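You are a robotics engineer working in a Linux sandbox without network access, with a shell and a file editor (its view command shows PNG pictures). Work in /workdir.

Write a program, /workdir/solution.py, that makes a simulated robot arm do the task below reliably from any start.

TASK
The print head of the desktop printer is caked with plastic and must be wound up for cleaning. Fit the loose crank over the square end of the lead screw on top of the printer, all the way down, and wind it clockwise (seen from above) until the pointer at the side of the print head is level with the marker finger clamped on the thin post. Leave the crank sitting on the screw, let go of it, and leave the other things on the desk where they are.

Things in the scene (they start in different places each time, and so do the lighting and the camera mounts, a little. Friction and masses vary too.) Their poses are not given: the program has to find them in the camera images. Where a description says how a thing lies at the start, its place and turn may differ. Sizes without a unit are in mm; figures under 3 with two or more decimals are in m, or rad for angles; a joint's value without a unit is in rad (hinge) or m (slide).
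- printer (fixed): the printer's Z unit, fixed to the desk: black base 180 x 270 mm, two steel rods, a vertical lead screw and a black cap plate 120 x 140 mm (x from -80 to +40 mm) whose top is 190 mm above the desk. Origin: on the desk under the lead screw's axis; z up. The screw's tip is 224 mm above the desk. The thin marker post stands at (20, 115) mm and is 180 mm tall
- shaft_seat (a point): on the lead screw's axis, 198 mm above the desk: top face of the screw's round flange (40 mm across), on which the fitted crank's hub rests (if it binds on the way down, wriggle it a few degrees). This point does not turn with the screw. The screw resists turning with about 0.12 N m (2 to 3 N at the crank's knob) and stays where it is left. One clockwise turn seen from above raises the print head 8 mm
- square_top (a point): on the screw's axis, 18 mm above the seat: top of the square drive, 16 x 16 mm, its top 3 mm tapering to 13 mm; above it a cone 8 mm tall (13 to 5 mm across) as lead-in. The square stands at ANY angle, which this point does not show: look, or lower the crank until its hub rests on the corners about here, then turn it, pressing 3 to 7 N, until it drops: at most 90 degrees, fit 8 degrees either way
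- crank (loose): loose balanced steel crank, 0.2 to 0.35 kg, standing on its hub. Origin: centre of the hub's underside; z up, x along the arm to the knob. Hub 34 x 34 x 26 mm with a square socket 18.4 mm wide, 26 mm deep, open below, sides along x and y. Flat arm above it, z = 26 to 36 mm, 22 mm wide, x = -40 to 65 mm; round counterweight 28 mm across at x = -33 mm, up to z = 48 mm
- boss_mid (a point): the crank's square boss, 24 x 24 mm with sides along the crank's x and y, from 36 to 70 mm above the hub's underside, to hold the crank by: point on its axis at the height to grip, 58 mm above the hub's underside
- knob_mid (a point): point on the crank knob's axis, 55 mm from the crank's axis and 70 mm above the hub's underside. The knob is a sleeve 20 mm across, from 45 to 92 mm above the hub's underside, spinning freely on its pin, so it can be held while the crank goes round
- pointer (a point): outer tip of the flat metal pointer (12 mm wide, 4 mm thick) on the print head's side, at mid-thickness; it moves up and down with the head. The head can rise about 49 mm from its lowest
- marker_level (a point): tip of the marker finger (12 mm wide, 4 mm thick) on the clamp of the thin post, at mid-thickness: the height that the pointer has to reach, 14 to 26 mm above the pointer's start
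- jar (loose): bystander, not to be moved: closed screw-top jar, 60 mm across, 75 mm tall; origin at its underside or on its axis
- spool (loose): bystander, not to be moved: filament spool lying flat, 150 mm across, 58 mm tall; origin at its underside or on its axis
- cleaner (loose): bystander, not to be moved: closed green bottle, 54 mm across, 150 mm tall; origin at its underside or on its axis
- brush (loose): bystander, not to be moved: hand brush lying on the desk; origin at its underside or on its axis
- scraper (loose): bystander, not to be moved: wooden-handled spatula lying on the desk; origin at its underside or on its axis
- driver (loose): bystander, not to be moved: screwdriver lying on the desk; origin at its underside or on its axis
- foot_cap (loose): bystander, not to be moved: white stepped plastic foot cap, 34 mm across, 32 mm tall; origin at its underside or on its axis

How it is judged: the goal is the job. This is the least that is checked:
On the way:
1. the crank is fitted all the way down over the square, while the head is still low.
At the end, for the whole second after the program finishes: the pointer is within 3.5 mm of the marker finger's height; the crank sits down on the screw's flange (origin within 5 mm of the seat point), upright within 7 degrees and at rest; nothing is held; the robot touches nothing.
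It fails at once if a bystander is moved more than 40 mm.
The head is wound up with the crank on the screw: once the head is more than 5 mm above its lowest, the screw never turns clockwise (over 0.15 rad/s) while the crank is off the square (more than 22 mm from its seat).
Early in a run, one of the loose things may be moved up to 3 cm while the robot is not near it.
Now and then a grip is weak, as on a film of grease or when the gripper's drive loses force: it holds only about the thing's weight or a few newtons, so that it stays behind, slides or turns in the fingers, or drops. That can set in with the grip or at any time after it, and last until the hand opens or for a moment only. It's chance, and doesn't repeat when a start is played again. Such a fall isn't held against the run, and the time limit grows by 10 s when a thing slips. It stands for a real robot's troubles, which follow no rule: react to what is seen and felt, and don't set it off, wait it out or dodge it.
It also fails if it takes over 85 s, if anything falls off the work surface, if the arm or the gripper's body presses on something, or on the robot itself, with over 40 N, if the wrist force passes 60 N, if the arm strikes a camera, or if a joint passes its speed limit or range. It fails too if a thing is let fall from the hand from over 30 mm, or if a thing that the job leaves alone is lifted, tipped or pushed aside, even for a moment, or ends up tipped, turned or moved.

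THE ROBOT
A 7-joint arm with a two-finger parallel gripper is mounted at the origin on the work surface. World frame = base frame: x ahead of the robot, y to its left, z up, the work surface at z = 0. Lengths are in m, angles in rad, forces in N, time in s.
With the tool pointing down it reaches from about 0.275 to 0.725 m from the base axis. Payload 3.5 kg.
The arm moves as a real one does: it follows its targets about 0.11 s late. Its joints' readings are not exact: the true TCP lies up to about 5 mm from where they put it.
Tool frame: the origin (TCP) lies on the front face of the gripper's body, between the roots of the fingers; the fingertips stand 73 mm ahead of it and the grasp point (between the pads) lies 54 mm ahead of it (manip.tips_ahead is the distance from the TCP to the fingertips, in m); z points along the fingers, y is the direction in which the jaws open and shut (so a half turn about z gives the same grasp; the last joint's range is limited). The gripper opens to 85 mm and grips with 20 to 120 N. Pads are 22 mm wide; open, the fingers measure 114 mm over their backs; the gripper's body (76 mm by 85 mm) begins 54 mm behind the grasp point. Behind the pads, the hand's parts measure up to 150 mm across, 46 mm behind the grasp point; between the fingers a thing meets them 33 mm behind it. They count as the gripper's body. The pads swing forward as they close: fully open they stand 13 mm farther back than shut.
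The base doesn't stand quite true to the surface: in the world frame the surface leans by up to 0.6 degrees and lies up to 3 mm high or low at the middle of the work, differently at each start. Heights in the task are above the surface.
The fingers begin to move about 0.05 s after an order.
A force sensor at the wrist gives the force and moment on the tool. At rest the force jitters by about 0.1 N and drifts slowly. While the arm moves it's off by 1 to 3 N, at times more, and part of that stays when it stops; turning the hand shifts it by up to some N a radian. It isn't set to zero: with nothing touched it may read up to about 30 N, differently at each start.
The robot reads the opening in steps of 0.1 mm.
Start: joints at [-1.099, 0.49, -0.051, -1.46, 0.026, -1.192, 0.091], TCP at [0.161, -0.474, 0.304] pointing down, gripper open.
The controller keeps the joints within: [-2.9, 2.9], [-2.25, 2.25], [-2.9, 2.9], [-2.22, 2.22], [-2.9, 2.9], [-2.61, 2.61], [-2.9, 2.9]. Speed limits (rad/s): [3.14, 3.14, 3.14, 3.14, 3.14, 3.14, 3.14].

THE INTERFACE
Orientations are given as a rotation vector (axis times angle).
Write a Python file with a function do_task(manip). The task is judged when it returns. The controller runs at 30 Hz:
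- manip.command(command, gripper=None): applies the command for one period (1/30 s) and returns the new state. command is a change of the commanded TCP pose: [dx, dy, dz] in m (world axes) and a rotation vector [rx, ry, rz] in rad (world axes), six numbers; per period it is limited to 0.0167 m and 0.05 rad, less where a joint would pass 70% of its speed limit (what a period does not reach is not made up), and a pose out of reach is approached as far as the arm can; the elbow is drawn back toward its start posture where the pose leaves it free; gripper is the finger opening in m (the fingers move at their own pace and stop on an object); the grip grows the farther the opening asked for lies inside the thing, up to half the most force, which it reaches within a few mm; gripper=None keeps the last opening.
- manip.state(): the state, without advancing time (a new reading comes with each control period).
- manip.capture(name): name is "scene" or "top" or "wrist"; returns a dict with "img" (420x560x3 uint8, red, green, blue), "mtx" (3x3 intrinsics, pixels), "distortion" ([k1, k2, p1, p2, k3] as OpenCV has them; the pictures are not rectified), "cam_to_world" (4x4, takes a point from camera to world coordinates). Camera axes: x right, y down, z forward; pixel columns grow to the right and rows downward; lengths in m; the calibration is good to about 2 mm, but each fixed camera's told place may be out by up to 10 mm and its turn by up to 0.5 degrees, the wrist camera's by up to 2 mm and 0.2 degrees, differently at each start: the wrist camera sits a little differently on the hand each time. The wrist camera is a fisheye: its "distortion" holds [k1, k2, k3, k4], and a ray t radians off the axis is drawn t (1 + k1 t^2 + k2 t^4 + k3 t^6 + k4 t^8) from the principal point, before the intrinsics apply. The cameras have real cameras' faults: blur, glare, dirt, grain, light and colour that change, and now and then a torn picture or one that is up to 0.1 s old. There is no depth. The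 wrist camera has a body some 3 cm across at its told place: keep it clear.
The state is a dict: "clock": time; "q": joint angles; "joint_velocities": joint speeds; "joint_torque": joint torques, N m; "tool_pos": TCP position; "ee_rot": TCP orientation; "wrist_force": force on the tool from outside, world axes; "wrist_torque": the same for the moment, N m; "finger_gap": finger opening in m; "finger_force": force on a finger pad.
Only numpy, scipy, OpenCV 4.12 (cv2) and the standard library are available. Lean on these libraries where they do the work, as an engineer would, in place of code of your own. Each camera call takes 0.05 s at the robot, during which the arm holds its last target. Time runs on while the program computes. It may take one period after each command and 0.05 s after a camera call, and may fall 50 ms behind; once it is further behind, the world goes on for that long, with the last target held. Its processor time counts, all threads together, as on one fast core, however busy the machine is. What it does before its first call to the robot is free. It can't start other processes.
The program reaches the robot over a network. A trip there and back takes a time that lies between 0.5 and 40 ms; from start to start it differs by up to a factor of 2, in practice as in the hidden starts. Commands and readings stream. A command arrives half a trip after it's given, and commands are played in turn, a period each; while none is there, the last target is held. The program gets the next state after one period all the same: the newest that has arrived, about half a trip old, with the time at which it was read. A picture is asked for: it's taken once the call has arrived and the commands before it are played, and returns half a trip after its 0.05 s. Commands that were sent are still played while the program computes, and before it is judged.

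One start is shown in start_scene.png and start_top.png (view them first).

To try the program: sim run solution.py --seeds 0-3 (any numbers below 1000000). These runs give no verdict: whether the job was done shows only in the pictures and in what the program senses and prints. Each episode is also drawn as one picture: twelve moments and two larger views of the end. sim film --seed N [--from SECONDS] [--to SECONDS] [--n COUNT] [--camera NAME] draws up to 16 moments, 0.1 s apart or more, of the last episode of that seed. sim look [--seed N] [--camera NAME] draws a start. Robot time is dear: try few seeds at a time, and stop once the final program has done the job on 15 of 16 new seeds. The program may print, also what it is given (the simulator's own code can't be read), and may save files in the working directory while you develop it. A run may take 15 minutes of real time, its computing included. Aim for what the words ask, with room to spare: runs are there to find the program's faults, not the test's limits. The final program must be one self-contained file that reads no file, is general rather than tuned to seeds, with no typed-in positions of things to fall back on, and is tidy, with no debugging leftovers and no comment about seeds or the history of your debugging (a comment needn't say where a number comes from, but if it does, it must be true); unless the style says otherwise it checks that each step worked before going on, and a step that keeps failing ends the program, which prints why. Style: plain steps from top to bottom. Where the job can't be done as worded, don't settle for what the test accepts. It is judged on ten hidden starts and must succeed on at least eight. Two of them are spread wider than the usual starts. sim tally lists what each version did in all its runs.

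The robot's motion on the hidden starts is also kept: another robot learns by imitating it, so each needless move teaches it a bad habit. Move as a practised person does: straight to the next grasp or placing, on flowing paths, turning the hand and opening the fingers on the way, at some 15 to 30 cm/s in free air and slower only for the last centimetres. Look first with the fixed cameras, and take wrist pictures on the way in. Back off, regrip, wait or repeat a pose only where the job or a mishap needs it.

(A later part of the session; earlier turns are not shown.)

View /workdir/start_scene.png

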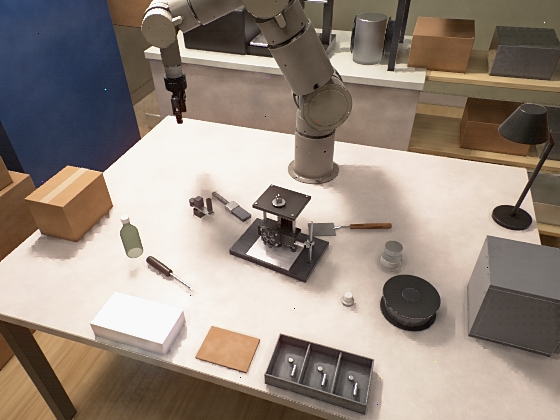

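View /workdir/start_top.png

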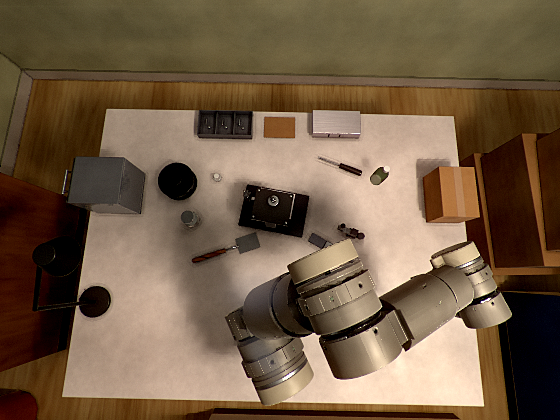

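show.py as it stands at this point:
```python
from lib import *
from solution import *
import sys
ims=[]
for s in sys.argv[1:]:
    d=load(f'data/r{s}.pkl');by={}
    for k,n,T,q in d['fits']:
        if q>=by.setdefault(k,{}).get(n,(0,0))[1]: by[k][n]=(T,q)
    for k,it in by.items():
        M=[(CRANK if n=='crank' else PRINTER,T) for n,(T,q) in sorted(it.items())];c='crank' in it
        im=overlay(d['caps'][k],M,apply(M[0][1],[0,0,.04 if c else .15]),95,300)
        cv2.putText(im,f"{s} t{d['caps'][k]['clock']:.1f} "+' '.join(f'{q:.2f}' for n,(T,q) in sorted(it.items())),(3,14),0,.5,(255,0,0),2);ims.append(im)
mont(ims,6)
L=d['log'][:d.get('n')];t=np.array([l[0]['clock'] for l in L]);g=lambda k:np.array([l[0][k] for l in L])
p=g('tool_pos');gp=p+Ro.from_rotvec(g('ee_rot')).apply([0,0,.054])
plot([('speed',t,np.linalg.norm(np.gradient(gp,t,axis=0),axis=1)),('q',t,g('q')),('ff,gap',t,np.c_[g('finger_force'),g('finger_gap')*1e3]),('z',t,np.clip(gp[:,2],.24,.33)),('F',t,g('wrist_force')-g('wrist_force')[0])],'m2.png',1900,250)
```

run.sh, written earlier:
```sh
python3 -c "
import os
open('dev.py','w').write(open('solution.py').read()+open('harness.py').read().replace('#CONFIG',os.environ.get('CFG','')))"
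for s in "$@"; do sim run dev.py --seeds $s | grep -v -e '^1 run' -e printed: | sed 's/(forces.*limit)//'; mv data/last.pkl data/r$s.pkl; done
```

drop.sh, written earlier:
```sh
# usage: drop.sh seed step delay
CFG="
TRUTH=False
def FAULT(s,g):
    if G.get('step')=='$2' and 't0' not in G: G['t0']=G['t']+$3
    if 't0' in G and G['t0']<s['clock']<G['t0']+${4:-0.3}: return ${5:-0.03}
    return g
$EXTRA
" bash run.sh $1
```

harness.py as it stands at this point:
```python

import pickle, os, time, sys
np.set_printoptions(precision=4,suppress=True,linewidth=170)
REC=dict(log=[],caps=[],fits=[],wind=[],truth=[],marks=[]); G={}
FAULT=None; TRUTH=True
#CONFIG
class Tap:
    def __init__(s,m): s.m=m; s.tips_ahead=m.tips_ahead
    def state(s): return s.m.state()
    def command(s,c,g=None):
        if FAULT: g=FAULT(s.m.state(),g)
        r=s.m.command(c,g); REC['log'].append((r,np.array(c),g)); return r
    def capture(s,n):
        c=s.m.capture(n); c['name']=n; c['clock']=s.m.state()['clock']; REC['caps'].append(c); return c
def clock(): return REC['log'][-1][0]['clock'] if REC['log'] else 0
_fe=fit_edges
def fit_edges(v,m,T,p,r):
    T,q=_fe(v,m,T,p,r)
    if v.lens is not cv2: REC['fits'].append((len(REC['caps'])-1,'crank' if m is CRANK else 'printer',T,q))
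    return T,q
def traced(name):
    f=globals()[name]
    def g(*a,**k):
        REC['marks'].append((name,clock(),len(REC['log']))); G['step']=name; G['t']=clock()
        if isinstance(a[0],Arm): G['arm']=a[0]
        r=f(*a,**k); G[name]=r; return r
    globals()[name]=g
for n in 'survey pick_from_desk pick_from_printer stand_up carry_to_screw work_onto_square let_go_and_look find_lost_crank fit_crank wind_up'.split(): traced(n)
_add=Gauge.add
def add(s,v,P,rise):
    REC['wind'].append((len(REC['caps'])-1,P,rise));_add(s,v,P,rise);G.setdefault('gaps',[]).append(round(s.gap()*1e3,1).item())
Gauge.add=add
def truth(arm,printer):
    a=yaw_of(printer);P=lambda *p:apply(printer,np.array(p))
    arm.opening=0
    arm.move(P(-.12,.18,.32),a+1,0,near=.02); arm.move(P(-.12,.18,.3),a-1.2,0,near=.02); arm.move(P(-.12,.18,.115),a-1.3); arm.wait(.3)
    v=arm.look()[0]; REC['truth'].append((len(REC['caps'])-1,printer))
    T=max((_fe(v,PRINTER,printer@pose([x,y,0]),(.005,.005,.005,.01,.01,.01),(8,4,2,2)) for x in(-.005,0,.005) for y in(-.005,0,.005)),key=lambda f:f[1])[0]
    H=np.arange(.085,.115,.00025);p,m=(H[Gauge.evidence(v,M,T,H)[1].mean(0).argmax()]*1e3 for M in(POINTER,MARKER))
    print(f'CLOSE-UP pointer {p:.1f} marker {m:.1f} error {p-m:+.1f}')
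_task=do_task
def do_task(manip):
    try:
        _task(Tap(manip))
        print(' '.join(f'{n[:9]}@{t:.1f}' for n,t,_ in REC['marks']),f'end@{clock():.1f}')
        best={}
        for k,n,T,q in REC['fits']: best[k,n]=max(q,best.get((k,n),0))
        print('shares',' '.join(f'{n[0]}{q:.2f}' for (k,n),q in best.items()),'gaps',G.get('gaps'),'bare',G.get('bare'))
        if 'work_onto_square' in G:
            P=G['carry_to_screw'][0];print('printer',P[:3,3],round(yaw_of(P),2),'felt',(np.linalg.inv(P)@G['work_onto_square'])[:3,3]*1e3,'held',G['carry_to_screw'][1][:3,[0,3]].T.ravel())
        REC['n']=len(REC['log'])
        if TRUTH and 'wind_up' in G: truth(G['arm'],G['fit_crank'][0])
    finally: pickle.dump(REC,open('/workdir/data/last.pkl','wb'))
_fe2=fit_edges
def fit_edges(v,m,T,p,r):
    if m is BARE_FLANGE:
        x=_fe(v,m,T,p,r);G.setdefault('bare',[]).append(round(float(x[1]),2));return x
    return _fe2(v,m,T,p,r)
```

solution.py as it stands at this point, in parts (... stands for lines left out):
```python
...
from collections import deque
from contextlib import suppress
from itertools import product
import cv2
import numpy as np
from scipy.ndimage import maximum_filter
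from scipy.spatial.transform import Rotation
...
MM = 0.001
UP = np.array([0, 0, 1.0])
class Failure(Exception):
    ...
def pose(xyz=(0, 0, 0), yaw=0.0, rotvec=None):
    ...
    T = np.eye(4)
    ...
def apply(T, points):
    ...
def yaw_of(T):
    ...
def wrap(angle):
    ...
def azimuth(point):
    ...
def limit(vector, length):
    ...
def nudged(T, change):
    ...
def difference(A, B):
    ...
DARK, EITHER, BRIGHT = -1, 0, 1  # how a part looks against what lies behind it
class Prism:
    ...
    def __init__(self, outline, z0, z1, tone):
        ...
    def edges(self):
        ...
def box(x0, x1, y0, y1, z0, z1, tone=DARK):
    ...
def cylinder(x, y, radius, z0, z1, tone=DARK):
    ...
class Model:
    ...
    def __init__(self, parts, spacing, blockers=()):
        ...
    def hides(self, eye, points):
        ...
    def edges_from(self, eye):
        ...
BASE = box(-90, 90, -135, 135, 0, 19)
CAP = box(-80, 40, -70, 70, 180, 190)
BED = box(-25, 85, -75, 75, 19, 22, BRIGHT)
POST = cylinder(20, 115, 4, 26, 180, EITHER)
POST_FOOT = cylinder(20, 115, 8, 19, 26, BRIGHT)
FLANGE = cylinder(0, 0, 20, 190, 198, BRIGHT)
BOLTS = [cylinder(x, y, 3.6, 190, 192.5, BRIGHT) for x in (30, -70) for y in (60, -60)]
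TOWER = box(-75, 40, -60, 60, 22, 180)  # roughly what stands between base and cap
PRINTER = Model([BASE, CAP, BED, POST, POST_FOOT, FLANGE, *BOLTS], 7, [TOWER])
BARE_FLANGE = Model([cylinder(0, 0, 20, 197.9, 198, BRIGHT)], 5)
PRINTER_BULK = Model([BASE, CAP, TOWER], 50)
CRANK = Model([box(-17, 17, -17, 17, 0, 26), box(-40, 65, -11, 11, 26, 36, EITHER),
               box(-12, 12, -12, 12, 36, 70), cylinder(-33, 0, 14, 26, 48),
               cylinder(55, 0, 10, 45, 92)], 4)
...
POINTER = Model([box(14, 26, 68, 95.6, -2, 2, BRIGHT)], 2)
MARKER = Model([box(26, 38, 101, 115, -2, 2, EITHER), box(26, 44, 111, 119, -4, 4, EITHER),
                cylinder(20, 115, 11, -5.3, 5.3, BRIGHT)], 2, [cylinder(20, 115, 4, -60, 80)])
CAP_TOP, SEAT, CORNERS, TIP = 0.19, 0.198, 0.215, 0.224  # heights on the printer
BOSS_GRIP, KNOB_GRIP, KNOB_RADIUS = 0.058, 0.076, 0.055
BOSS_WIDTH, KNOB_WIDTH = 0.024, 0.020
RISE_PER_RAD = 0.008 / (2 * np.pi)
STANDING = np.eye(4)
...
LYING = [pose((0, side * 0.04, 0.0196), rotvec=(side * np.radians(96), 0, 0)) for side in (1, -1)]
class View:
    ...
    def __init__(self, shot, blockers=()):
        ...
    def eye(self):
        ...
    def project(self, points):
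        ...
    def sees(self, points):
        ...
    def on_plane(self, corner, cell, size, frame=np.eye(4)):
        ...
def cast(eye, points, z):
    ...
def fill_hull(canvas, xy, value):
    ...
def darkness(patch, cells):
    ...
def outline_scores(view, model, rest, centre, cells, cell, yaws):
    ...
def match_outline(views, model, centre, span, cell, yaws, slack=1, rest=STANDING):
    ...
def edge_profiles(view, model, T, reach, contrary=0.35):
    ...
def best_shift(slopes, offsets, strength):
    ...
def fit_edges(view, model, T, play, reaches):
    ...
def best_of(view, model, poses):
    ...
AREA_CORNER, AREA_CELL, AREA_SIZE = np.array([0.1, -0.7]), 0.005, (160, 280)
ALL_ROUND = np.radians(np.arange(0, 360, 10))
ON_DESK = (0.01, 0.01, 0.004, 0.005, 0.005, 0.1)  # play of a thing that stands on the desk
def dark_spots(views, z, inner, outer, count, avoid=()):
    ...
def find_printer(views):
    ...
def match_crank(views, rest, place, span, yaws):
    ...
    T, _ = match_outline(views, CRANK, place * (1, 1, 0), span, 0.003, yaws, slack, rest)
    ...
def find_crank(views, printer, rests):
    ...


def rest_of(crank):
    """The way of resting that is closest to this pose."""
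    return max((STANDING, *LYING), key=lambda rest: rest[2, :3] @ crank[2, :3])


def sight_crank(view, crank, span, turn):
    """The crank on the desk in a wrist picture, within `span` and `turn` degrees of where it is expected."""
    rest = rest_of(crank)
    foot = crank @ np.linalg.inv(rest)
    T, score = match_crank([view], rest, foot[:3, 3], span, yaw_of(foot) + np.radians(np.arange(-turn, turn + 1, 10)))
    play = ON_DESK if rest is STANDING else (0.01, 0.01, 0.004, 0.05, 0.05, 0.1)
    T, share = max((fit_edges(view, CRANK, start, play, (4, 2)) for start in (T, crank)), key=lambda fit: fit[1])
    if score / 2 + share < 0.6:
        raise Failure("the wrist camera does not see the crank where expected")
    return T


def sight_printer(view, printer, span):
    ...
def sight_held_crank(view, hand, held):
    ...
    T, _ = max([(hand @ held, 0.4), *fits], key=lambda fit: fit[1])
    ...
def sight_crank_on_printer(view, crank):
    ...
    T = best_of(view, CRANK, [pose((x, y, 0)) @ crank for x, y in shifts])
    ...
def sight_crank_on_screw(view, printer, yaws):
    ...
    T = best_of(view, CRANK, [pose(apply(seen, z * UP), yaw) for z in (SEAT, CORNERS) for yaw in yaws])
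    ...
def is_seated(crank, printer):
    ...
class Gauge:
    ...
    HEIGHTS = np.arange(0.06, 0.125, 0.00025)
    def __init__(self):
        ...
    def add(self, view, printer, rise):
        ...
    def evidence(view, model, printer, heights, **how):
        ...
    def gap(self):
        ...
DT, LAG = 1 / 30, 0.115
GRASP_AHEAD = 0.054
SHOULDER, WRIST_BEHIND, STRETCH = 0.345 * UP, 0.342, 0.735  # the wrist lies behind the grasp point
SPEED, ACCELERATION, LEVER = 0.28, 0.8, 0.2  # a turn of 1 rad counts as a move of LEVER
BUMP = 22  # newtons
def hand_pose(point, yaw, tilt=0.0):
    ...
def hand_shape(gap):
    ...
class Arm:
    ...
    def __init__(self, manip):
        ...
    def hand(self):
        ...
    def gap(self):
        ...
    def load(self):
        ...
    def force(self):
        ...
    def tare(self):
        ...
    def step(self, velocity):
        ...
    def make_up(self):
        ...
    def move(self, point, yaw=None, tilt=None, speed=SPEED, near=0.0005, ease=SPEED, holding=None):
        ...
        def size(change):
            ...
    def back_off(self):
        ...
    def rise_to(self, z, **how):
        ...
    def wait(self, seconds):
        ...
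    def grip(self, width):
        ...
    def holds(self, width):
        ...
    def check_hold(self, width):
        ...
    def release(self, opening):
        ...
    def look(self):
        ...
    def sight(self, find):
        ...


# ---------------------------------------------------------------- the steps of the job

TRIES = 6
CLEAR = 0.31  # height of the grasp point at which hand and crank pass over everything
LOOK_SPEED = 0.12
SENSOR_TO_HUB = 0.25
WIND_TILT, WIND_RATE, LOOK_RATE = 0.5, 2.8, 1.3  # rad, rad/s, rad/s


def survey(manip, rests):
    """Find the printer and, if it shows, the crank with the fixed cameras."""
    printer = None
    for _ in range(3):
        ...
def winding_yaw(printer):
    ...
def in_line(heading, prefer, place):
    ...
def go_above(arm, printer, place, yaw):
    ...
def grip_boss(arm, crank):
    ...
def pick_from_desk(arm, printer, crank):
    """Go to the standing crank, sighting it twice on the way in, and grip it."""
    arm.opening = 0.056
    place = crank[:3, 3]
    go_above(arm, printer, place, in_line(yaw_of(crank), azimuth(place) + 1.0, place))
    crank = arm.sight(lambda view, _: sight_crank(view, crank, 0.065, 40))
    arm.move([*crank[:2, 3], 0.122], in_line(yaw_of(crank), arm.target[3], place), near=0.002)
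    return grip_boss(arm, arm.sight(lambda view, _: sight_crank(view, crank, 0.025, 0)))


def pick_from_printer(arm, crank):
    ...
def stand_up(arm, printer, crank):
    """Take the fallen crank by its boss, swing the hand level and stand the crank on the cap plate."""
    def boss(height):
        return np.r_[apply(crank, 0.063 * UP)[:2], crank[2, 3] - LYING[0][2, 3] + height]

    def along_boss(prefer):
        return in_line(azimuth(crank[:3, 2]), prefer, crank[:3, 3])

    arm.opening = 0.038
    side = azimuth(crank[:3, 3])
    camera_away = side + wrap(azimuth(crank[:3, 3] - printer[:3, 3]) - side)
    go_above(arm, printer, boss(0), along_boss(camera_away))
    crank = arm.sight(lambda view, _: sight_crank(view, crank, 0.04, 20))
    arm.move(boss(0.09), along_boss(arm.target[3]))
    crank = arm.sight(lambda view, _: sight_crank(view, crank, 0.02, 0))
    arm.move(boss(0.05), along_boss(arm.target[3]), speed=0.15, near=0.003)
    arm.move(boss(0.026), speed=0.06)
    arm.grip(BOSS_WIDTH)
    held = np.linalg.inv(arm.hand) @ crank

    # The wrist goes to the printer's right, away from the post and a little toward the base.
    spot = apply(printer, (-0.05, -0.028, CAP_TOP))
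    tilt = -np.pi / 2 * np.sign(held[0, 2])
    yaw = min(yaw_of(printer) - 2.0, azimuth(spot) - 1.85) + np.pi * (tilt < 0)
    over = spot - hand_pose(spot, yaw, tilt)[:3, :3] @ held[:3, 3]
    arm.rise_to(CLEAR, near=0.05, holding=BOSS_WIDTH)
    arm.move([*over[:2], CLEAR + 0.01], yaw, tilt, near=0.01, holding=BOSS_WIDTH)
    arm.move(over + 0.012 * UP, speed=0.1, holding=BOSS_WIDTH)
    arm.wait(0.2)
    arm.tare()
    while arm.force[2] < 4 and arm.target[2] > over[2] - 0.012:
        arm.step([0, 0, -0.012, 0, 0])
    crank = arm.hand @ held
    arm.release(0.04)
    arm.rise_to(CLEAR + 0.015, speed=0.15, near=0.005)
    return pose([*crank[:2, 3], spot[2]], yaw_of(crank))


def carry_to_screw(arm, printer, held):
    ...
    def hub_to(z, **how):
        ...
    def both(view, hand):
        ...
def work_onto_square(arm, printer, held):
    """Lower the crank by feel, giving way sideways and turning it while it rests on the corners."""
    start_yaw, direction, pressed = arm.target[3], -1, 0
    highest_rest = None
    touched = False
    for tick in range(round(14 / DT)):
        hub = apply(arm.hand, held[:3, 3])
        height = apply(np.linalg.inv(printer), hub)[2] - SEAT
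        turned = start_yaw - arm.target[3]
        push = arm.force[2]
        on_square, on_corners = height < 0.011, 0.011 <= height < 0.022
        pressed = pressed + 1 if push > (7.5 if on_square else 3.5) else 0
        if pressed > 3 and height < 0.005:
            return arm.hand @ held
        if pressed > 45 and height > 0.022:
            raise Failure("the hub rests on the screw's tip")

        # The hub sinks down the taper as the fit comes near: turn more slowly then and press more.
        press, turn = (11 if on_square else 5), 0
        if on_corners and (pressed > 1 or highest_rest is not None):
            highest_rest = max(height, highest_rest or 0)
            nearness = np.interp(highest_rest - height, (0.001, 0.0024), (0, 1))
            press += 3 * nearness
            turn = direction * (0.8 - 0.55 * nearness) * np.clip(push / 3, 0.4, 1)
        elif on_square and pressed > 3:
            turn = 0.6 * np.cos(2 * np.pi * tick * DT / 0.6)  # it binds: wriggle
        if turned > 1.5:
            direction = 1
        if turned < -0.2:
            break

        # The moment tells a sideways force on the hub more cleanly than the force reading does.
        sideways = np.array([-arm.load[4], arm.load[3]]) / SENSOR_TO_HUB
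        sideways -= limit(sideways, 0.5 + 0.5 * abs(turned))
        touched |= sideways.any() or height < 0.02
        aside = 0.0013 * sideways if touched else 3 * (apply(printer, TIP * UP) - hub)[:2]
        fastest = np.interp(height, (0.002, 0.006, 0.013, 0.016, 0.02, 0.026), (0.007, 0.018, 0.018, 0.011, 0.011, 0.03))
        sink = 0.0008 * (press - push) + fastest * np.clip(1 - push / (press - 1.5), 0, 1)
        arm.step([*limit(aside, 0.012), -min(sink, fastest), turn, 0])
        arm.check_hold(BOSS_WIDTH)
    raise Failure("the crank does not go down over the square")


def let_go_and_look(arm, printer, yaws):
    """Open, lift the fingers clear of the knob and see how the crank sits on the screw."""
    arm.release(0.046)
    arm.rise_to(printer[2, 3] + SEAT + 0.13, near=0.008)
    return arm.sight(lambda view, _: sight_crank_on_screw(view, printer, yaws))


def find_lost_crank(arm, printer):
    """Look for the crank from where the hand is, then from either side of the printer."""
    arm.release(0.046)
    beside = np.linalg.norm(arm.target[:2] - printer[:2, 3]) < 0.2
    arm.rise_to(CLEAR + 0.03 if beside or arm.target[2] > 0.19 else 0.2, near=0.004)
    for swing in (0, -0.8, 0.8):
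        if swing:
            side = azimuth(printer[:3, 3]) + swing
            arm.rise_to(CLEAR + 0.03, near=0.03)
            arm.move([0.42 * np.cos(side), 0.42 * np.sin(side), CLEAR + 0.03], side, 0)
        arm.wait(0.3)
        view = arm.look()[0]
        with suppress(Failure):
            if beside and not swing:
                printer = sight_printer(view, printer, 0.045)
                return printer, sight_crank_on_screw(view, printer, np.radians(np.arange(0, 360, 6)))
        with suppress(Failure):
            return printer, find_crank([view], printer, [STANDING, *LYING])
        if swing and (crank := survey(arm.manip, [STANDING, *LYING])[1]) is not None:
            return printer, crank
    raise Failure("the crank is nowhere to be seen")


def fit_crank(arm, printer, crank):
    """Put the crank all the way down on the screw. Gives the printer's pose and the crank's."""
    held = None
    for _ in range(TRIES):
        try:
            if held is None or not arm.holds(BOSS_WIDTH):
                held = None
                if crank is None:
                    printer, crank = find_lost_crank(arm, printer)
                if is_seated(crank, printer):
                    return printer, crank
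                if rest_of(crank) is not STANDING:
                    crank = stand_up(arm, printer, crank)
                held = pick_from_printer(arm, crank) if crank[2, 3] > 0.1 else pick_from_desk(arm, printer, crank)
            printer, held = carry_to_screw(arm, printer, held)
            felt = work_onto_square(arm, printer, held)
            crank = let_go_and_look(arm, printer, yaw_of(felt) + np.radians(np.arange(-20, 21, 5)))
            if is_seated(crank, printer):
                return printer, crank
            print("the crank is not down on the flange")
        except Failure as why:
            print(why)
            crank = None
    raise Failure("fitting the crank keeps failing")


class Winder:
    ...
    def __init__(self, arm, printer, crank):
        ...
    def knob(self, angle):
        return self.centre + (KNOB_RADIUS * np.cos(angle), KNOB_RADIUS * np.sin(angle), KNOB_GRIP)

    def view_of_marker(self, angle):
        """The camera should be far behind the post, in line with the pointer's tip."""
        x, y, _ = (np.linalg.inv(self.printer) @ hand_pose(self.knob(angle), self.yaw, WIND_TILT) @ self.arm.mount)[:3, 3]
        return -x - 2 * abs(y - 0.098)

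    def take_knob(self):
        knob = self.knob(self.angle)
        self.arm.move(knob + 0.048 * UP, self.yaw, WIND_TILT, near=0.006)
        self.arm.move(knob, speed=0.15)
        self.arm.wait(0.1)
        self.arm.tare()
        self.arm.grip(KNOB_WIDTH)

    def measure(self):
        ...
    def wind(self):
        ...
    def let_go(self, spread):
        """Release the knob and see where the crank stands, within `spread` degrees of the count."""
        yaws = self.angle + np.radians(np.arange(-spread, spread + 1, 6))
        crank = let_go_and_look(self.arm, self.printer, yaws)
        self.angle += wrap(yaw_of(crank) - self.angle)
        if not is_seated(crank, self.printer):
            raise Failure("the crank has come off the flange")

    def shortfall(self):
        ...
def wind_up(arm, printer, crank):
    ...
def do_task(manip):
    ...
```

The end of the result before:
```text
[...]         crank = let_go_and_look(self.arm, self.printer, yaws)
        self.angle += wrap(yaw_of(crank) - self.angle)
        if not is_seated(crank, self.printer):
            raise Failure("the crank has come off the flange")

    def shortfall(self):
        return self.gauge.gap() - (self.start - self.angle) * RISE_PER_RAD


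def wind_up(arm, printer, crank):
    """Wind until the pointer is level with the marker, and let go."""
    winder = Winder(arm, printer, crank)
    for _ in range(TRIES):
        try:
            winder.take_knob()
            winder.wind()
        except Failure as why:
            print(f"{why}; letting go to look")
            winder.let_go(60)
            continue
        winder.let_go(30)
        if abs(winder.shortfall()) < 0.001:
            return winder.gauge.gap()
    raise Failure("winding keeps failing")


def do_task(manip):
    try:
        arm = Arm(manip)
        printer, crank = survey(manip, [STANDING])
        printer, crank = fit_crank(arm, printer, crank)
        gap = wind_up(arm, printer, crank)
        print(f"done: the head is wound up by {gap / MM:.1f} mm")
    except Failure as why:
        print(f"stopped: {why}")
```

```bash
cd /workdir; cat > e8.py <<'E'
exec(open('ed.py').read())
sub('''            print(why)
            crank = None
''','''            if held is None and abs(arm.gap - BOSS_WIDTH) < 0.004:
                raise  # the crank is in the hand but not upright: opening would let it fall
            print(why)
            crank = None
''')
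sub("        if turned < -0.2:\n","        if turned < -0.2 or height < -0.01:\n")
sub("arm.release(0.046)","arm.release(0.042)",0)
sub("        self.angle += wrap(yaw_of(crank) - self.angle)\n","        self.angle += wrap(yaw_of(crank) - self.angle)\n        self.centre = crank[:3, 3].copy()\n")
sub('''        x, y, _ = (np.linalg.inv(self.printer) @ hand_pose(self.knob(angle), self.yaw, WIND_TILT) @ self.arm.mount)[:3, 3]
''','''        camera = hand_pose(self.knob(angle), self.yaw, WIND_TILT) @ self.arm.mount
        x, y, _ = apply(np.linalg.inv(self.printer), camera[:3, 3])
''')
sub('''        fastest = np.interp(height, (0.002, 0.006, 0.013, 0.016, 0.02, 0.026), (0.007, 0.018, 0.018, 0.011, 0.011, 0.03))
''','''        fastest = MM * np.interp(height / MM, (2, 6, 13, 16, 20, 26), (7, 18, 18, 11, 11, 30))  # slow near contacts
''')
sub('''    start_yaw, direction, pressed = arm.target[3], -1, 0
    highest_rest = None
    touched = False
''','''    start_yaw, direction = arm.target[3], -1
    pressed, touched, highest_rest = 0, False, None
''')
sub("            direction = 1\n","            direction = 1  # the screw is being dragged along: the fit lies the other way\n")
sub("SENSOR_TO_HUB = 0.25\n","SENSOR_TO_HUB = 0.25  # lever of a sideways force on the hub about the force sensor\n")
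sub('''    def take_knob(self):
''','''    def take_knob(self):
        """Grip the knob with the hand leaning, for reach and for a slanting view of the marker."""
''')
save()
E
python3 e8.py; awk 'length>120' solution.py
(bash drop.sh 12 wind_up 2.8 1.5 .045;  bash drop.sh 6 work_onto_square 0.9 4 .0245; bash drop.sh 7 carry_to_screw 1.0; bash drop.sh 14 carry_to_screw 1.3; bash drop.sh 4 carry_to_screw 0.55 )| cut -c1-260
```

```text
seed 12: ran (25.28 s, 0.61 s of it while the program computed)
  peaks : {'wrist_N': 14.38, 'joint_speed': 0.59}
    the knob slips in the fingers; letting go to look
    done: the head is wound up by 21.3 mm
    survey@0.0 fit_crank@0.0 pick_from@0.0 carry_to_@5.6 work_onto@8.8 let_go_an@11.0 wind_up@11.6 let_go_an@14.6 let_go_an@23.3 end@23.9
    shares c0.60 c0.80 c0.80 p0.77 c0.70 p0.80 p0.69 c0.75 p0.79 p0.69 c0.69 p0.69 p0.75 p0.69 p0.63 c0.49 gaps [21.0, 21.0, 21.3, 21.3] bare [0.42, 0.46, 0.35]
    printer [ 0.5101 -0.0088  0.0018] -0.27 felt [ -0.1035  -0.2082 198.1364] held [ 1.      0.0028  0.0063 -0.0002  0.0004  0.061 ]
seed 12 drawn, picture: /workdir/pics/film_48_12.png
seed 6: ran (21.77 s, 0.47 s of it while the program computed)
  peaks : {'wrist_N': 11.16, 'joint_speed': 0.5}
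    done: the head is wound up by 21.3 mm
    survey@0.0 fit_crank@0.0 pick_from@0.0 carry_to_@3.5 work_onto@7.0 let_go_an@9.8 wind_up@10.4 let_go_an@19.8 end@20.4
    shares c0.55 c0.65 c0.58 p0.81 c0.71 p0.84 p0.70 c0.68 p0.75 p0.73 p0.70 p0.74 p0.70 c0.61 gaps [20.8, 20.8, 20.8, 21.3] bare [0.36, 0.59]
    printer [0.6325 0.0582 0.0025] -0.11 felt [  0.06    -0.3649 198.8944] held [1.     0.0022 0.006  0.001  0.0011 0.0591]
seed 6 drawn, picture: /workdir/pics/film_49_6.png
seed 7: ran (24.33 s, 1.08 s of it while the program computed)
  peaks : {'wrist_N': 11.64, 'joint_speed': 0.42}
    the crank slipped out of the fingers
    done: the head is wound up by 15.3 mm
    survey@0.0 fit_crank@0.0 pick_from@0.0 carry_to_@3.9 find_lost@5.4 pick_from@6.2 carry_to_@9.4 work_onto@12.0 let_go_an@14.1 wind_up@14.7 let_go_an@22.3 end@22.9
    shares c0.68 c0.83 p0.93 c0.81 c0.71 c0.87 c0.66 p0.80 c0.68 p0.84 p0.73 c0.56 p0.70 p0.67 p0.70 p0.66 p0.71 c0.33 gaps [15.5, 15.3, 15.3, 15.3] bare [1.0, 0.31, 0.43]
    printer [ 0.6174 -0.0543  0.0021] -0.23 felt [  0.5726  -1.1381 198.8027] held [-1.      0.     -0.007   0.0004  0.0005  0.0576]
seed 7 drawn, picture: /workdir/pics/film_50_7.png
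seed 14: ran (33.22 s, 2.97 s of it while the program computed)
  peaks : {'wrist_N': 37.74, 'joint_speed': 0.46}
    the crank slipped out of the fingers
    the wrist camera does not see the crank where expected; looking again
    the wrist camera does not see the crank where expected; looking again
    the wrist camera does not see the crank where expected
    the hand ran into something
    the wrist camera does not see the crank where expected; looking again
    the fingers closed to 10 mm, not 24 mm
    the fingers closed to 10 mm, not 24 mm
    the fingers closed to 10 mm, not 24 mm
    stopped: fitting the crank keeps failing
    survey@0.0 fit_crank@0.0 pick_from@0.0 carry_to_@6.0 find_lost@7.8 pick_from@8.6 find_lost@11.6 pick_from@12.7 find_lost@15.4 pick_from@20.7 find_lost@24.8 pick_from@26.1 find_lost@28.3 pick_from@29.7 end@31.9
    shares c0.71 c0.78 p0.91 c0.45 c0.37 c0.38 c0.40 c0.54 c0.47 c0.43 c0.33 c0.44 c0.31 c0.39 c0.38 c0.37 c0.47 c0.35 c0.42 c0.45 c0.31 gaps None bare None
seed 14 drawn, picture: /workdir/pics/film_51_14.png
seed 4: ran (26.53 s, 0.92 s of it while the program computed)
  peaks : {'wrist_N': 14.5, 'joint_speed': 0.46}
    the crank slipped out of the fingers
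    done: the head is wound up by 22.3 mm
    survey@0.0 fit_crank@0.0 pick_from@0.0 carry_to_@4.1 find_lost@5.1 pick_from@6.0 carry_to_@8.9 work_onto@12.3 let_go_an@14.5 wind_up@15.2 let_go_an@24.6 end@25.1
    shares c0.63 c0.69 c0.79 c0.82 c0.80 c0.57 p0.80 c0.68 p0.78 p0.73 c0.69 p0.79 p0.77 p0.79 p0.74 p0.57 c0.59 gaps [22.3, 22.3, 22.3, 22.3] bare [0.31, 0.38]
    printer [0.5077 0.1058 0.0005] -0.34 felt [  1.351   -0.1935 198.8377] held [ 1.     -0.0017  0.0078 -0.0004  0.0005  0.0568]
seed 4 drawn, picture: /workdir/pics/film_52_4.png
```

```bash
cd /workdir; cp data/r14.pkl data/d14.pkl; python3 show.py 14
```

View /workdir/m.png

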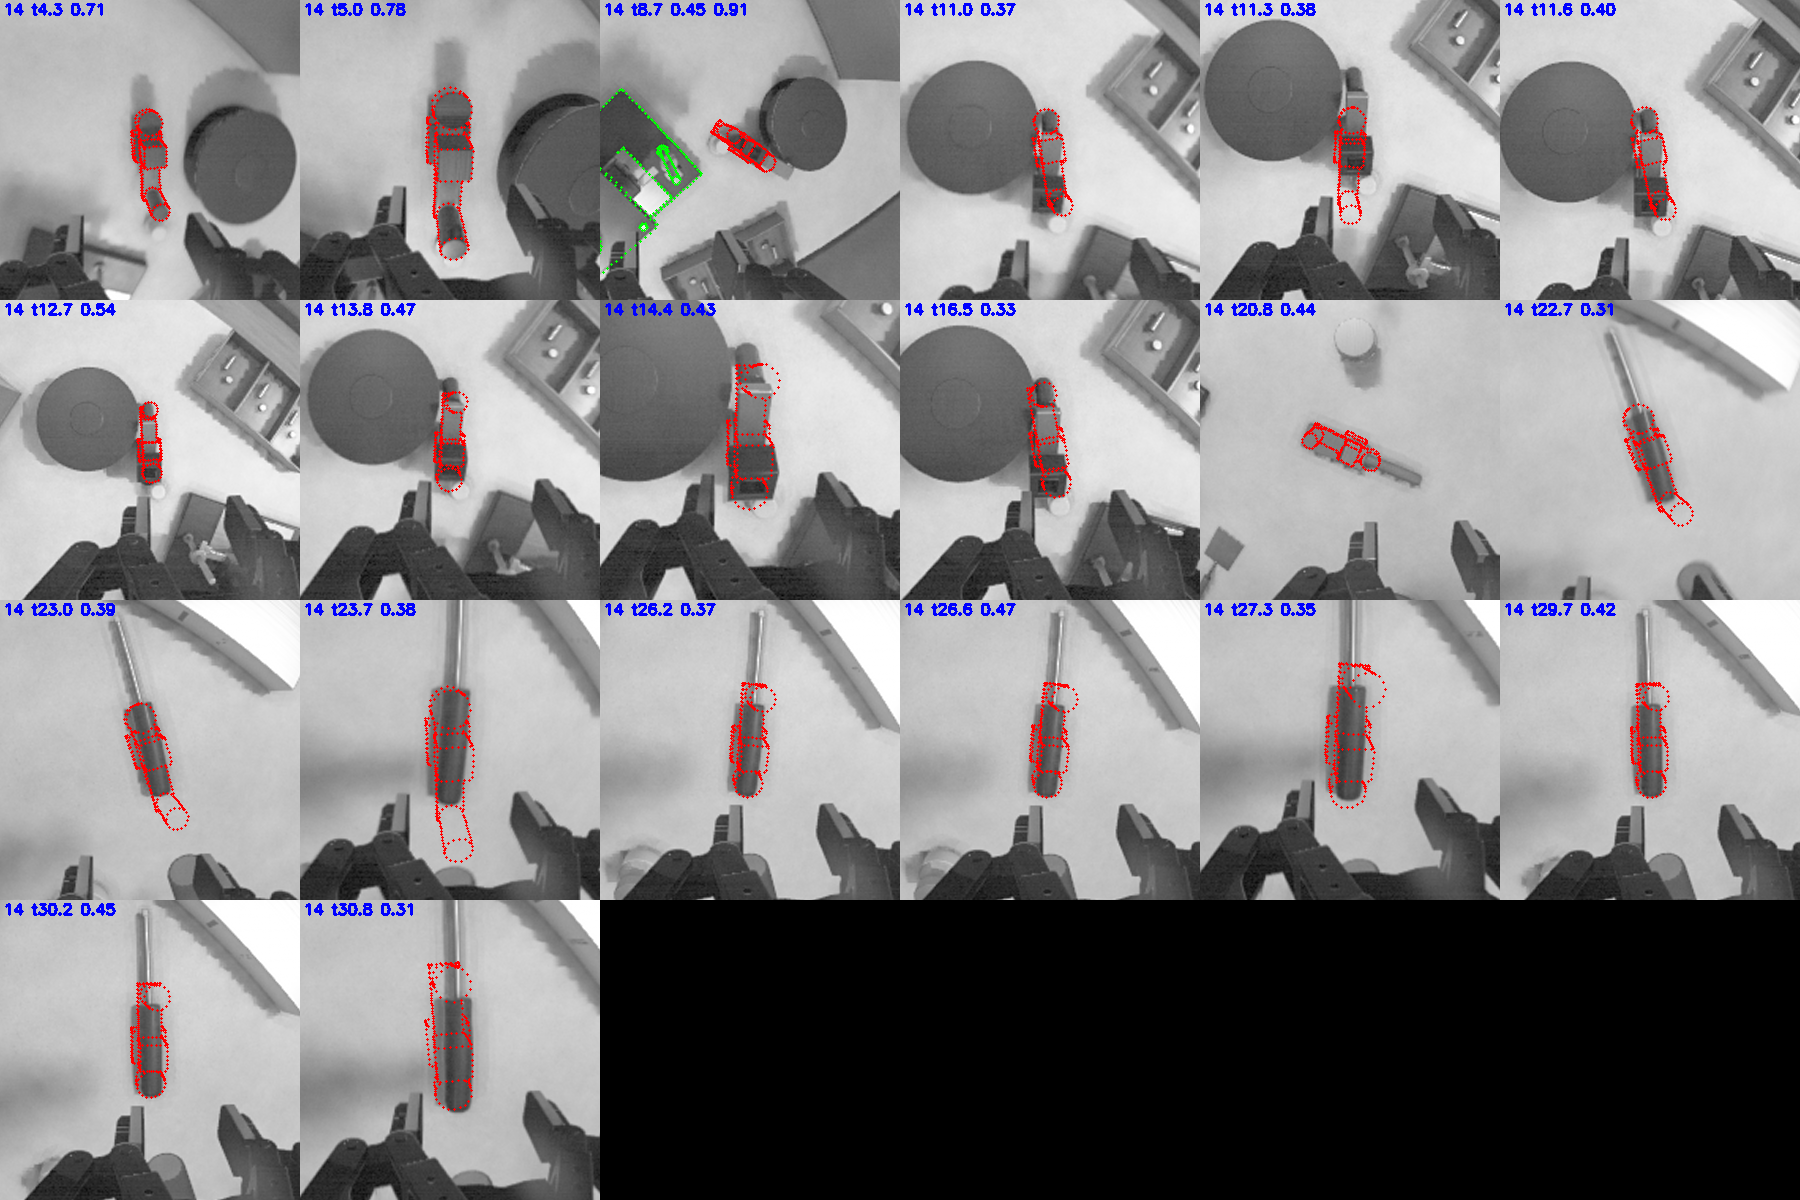

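```bash
cd /workdir; cat > e9.py <<'E'
exec(open('ed.py').read())
sub("def sight_crank(view, crank, span, turn):","def sight_crank(view, crank, span, turn, least=0.35):")
sub('''within `span` and `turn` degrees of where it is expected."""''','''within `span` and `turn` degrees of where it is expected.
    At `least` this share of its edges must show."""''')
sub("if score / 2 + share < 0.6:","if score / 2 + share < 0.6 or share < least:")
sub("sight_crank(view, crank, 0.025, 0)","sight_crank(view, crank, 0.025, 0, least=0.5)")
sub("sight_crank(view, crank, 0.02, 0)","sight_crank(view, crank, 0.02, 0, least=0.5)")
save()
E
python3 e9.py; sed -i "s/^        REC\['n'\]=len(REC\['log'\])/&; REC['end']=[manip.capture(n) for n in('scene','top')]/" harness.py
md5sum solution.py; bash run.sh 100 101 102 103 104 105 106 107 | grep -v drawn | cut -c1-200
```

```text
fb928bf4ffdae372a891996b4c5115d0  solution.py
seed 100: ran (29.39 s, 1.13 s of it while the program computed)
  peaks : {'wrist_N': 12.03, 'joint_speed': 0.43}
    the crank is not found by the fixed cameras
    done: the head is wound up by 22.8 mm
    survey@0.0 fit_crank@0.0 pick_from@0.0 carry_to_@4.9 work_onto@7.8 let_go_an@11.9 wind_up@12.5 let_go_an@22.8 end@23.4
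    shares c0.63 c0.65 c0.63 p0.92 c0.56 p0.82 p0.82 c0.49 p0.71 p0.75 p0.74 p0.74 p0.67 c0.46 gaps [23.3, 23.3, 23.0, 22.8] bare [0.28, 0.22]
    printer [ 0.5265  0.0298 -0.0005] -0.38 felt [ -0.7008  -2.228  197.8983] held [ 0.9999 -0.0015  0.015   0.0007  0.0003  0.0642]
    CLOSE-UP pointer 101.8 marker 102.3 error -0.5
seed 101: ran (26.41 s, 0.53 s of it while the program computed)
  peaks : {'wrist_N': 15.42, 'joint_speed': 0.47}
    done: the head is wound up by 23.5 mm
    survey@0.0 fit_crank@0.0 pick_from@0.0 carry_to_@3.7 work_onto@7.2 let_go_an@9.5 wind_up@10.1 let_go_an@19.9 end@20.5
    shares c0.63 c0.90 c0.78 p0.83 c0.82 p0.83 p0.74 c0.71 p0.79 p0.83 p0.81 p0.81 p0.69 c0.67 gaps [23.5, 23.0, 22.8, 23.5] bare [0.31, 0.29]
    printer [0.609  0.0536 0.0001] 0.07 felt [  1.4121  -0.4189 199.6393] held [-0.9999  0.0039 -0.0157 -0.001   0.0013  0.0598]
    CLOSE-UP pointer 103.5 marker 103.5 error +0.0
seed 102: ran (29.03 s, 0.61 s of it while the program computed)
  peaks : {'wrist_N': 15.26, 'joint_speed': 0.6}
    done: the head is wound up by 24.3 mm
    survey@0.0 fit_crank@0.0 pick_from@0.0 carry_to_@5.9 work_onto@9.1 let_go_an@11.6 wind_up@12.3 let_go_an@22.4 end@23.1
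    shares c0.58 c0.73 c0.65 p0.58 c0.58 p0.75 p0.67 c0.51 p0.69 p0.65 p0.61 p0.66 p0.63 c0.70 gaps [24.3, 24.0, 24.5, 24.3] bare [0.25, 0.43]
    printer [ 0.503   0.0286 -0.0038] -0.17 felt [  0.6526  -0.5834 196.9455] held [ 0.9999 -0.0048  0.0117  0.0013  0.0008  0.0607]
    CLOSE-UP pointer 104.3 marker 103.5 error +0.8
seed 103: ran (27.66 s, 0.59 s of it while the program computed)
  peaks : {'wrist_N': 14.2, 'joint_speed': 0.42}
    done: the head is wound up by 18.3 mm
    survey@0.0 fit_crank@0.0 pick_from@0.0 carry_to_@4.3 work_onto@8.2 let_go_an@11.7 wind_up@12.3 let_go_an@21.2 end@21.8
    shares c0.74 c0.82 c0.77 p0.78 c0.72 p0.83 p0.80 c0.67 p0.73 p0.71 p0.76 p0.77 p0.71 c0.54 gaps [18.3, 18.3, 18.0, 18.3] bare [0.31, 0.22]
    printer [ 0.5611  0.0899 -0.0023] 0.28 felt [ -0.309   -3.229  199.0152] held [0.9999 0.0033 0.0146 0.0008 0.0022 0.0635]
    CLOSE-UP pointer 97.8 marker 97.5 error +0.2
seed 104: ran (30.09 s, 0.72 s of it while the program computed)
  peaks : {'wrist_N': 11.38, 'joint_speed': 0.43}
    done: the head is wound up by 23.0 mm
    survey@0.0 fit_crank@0.0 pick_from@0.0 carry_to_@5.6 work_onto@9.0 let_go_an@12.9 wind_up@13.5 let_go_an@23.6 end@24.2
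    shares c0.43 c0.70 c0.61 p0.58 c0.51 p0.81 p0.80 c0.53 p0.79 p0.76 p0.78 p0.74 p0.65 c0.62 gaps [22.5, 22.8, 22.8, 23.0] bare [0.32, 0.32]
    printer [ 0.5869 -0.0223 -0.0014] -0.31 felt [  0.0268  -1.2832 198.4976] held [ 1.      0.0035  0.0068 -0.0011  0.0008  0.0614]
    CLOSE-UP pointer 103.0 marker 102.5 error +0.5
seed 105: ran (30.85 s, 0.56 s of it while the program computed)
  peaks : {'wrist_N': 15.13, 'joint_speed': 0.46}
    the wrist camera does not see the crank where expected; looking again
    done: the head is wound up by 25.5 mm
    survey@0.0 fit_crank@0.0 pick_from@0.0 carry_to_@5.9 work_onto@9.3 let_go_an@12.9 wind_up@13.5 let_go_an@24.4 end@24.9
    shares c0.33 c0.74 c0.79 c0.67 p0.86 c0.71 p0.86 p0.83 c0.63 p0.69 p0.68 p0.69 p0.70 p0.64 c0.47 gaps [24.5, 24.5, 24.8, 25.5] bare [0.41, 0.49]
    printer [ 0.6674 -0.0467  0.0022] -0.0 felt [  2.2142  -2.6524 199.6825] held [-1.     -0.0018  0.0024  0.001   0.0021  0.0611]
    CLOSE-UP pointer 105.3 marker 103.8 error +1.5
seed 106: ran (27.33 s, 0.59 s of it while the program computed)
  peaks : {'wrist_N': 13.06, 'joint_speed': 0.54}
    done: the head is wound up by 19.0 mm
    survey@0.0 fit_crank@0.0 pick_from@0.0 carry_to_@5.3 work_onto@8.2 let_go_an@11.4 wind_up@12.0 let_go_an@20.8 end@21.4
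    shares c0.65 c0.84 c0.82 p0.82 c0.73 p0.88 p0.80 c0.72 p0.75 p0.77 p0.77 p0.76 p0.67 c0.65 gaps [18.5, 18.5, 19.0, 19.0] bare [0.47, 0.16]
    printer [0.5614 0.038  0.0014] -0.04 felt [  1.552   -1.1298 198.4354] held [-1.     -0.0039  0.0035  0.0007  0.0009  0.0602]
    CLOSE-UP pointer 98.0 marker 97.3 error +0.8
seed 107: ran (26.79 s, 0.55 s of it while the program computed)
  peaks : {'wrist_N': 11.67, 'joint_speed': 0.51}
    done: the head is wound up by 19.5 mm
    survey@0.0 fit_crank@0.0 pick_from@0.0 carry_to_@5.4 work_onto@8.4 let_go_an@10.9 wind_up@11.5 let_go_an@20.4 end@20.9
    shares c0.73 c0.58 c0.67 p0.87 c0.71 p0.82 p0.76 c0.70 p0.76 p0.73 p0.77 p0.75 p0.69 c0.67 gaps [19.5, 19.8, 19.8, 19.5] bare [0.42, 0.03]
    printer [ 0.5902  0.0147 -0.0017] 0.18 felt [  1.5542  -0.848  199.5951] held [ 0.9999 -0.0127  0.0094  0.001   0.0008  0.0617]
    CLOSE-UP pointer 97.3 marker 98.3 error -1.0
```

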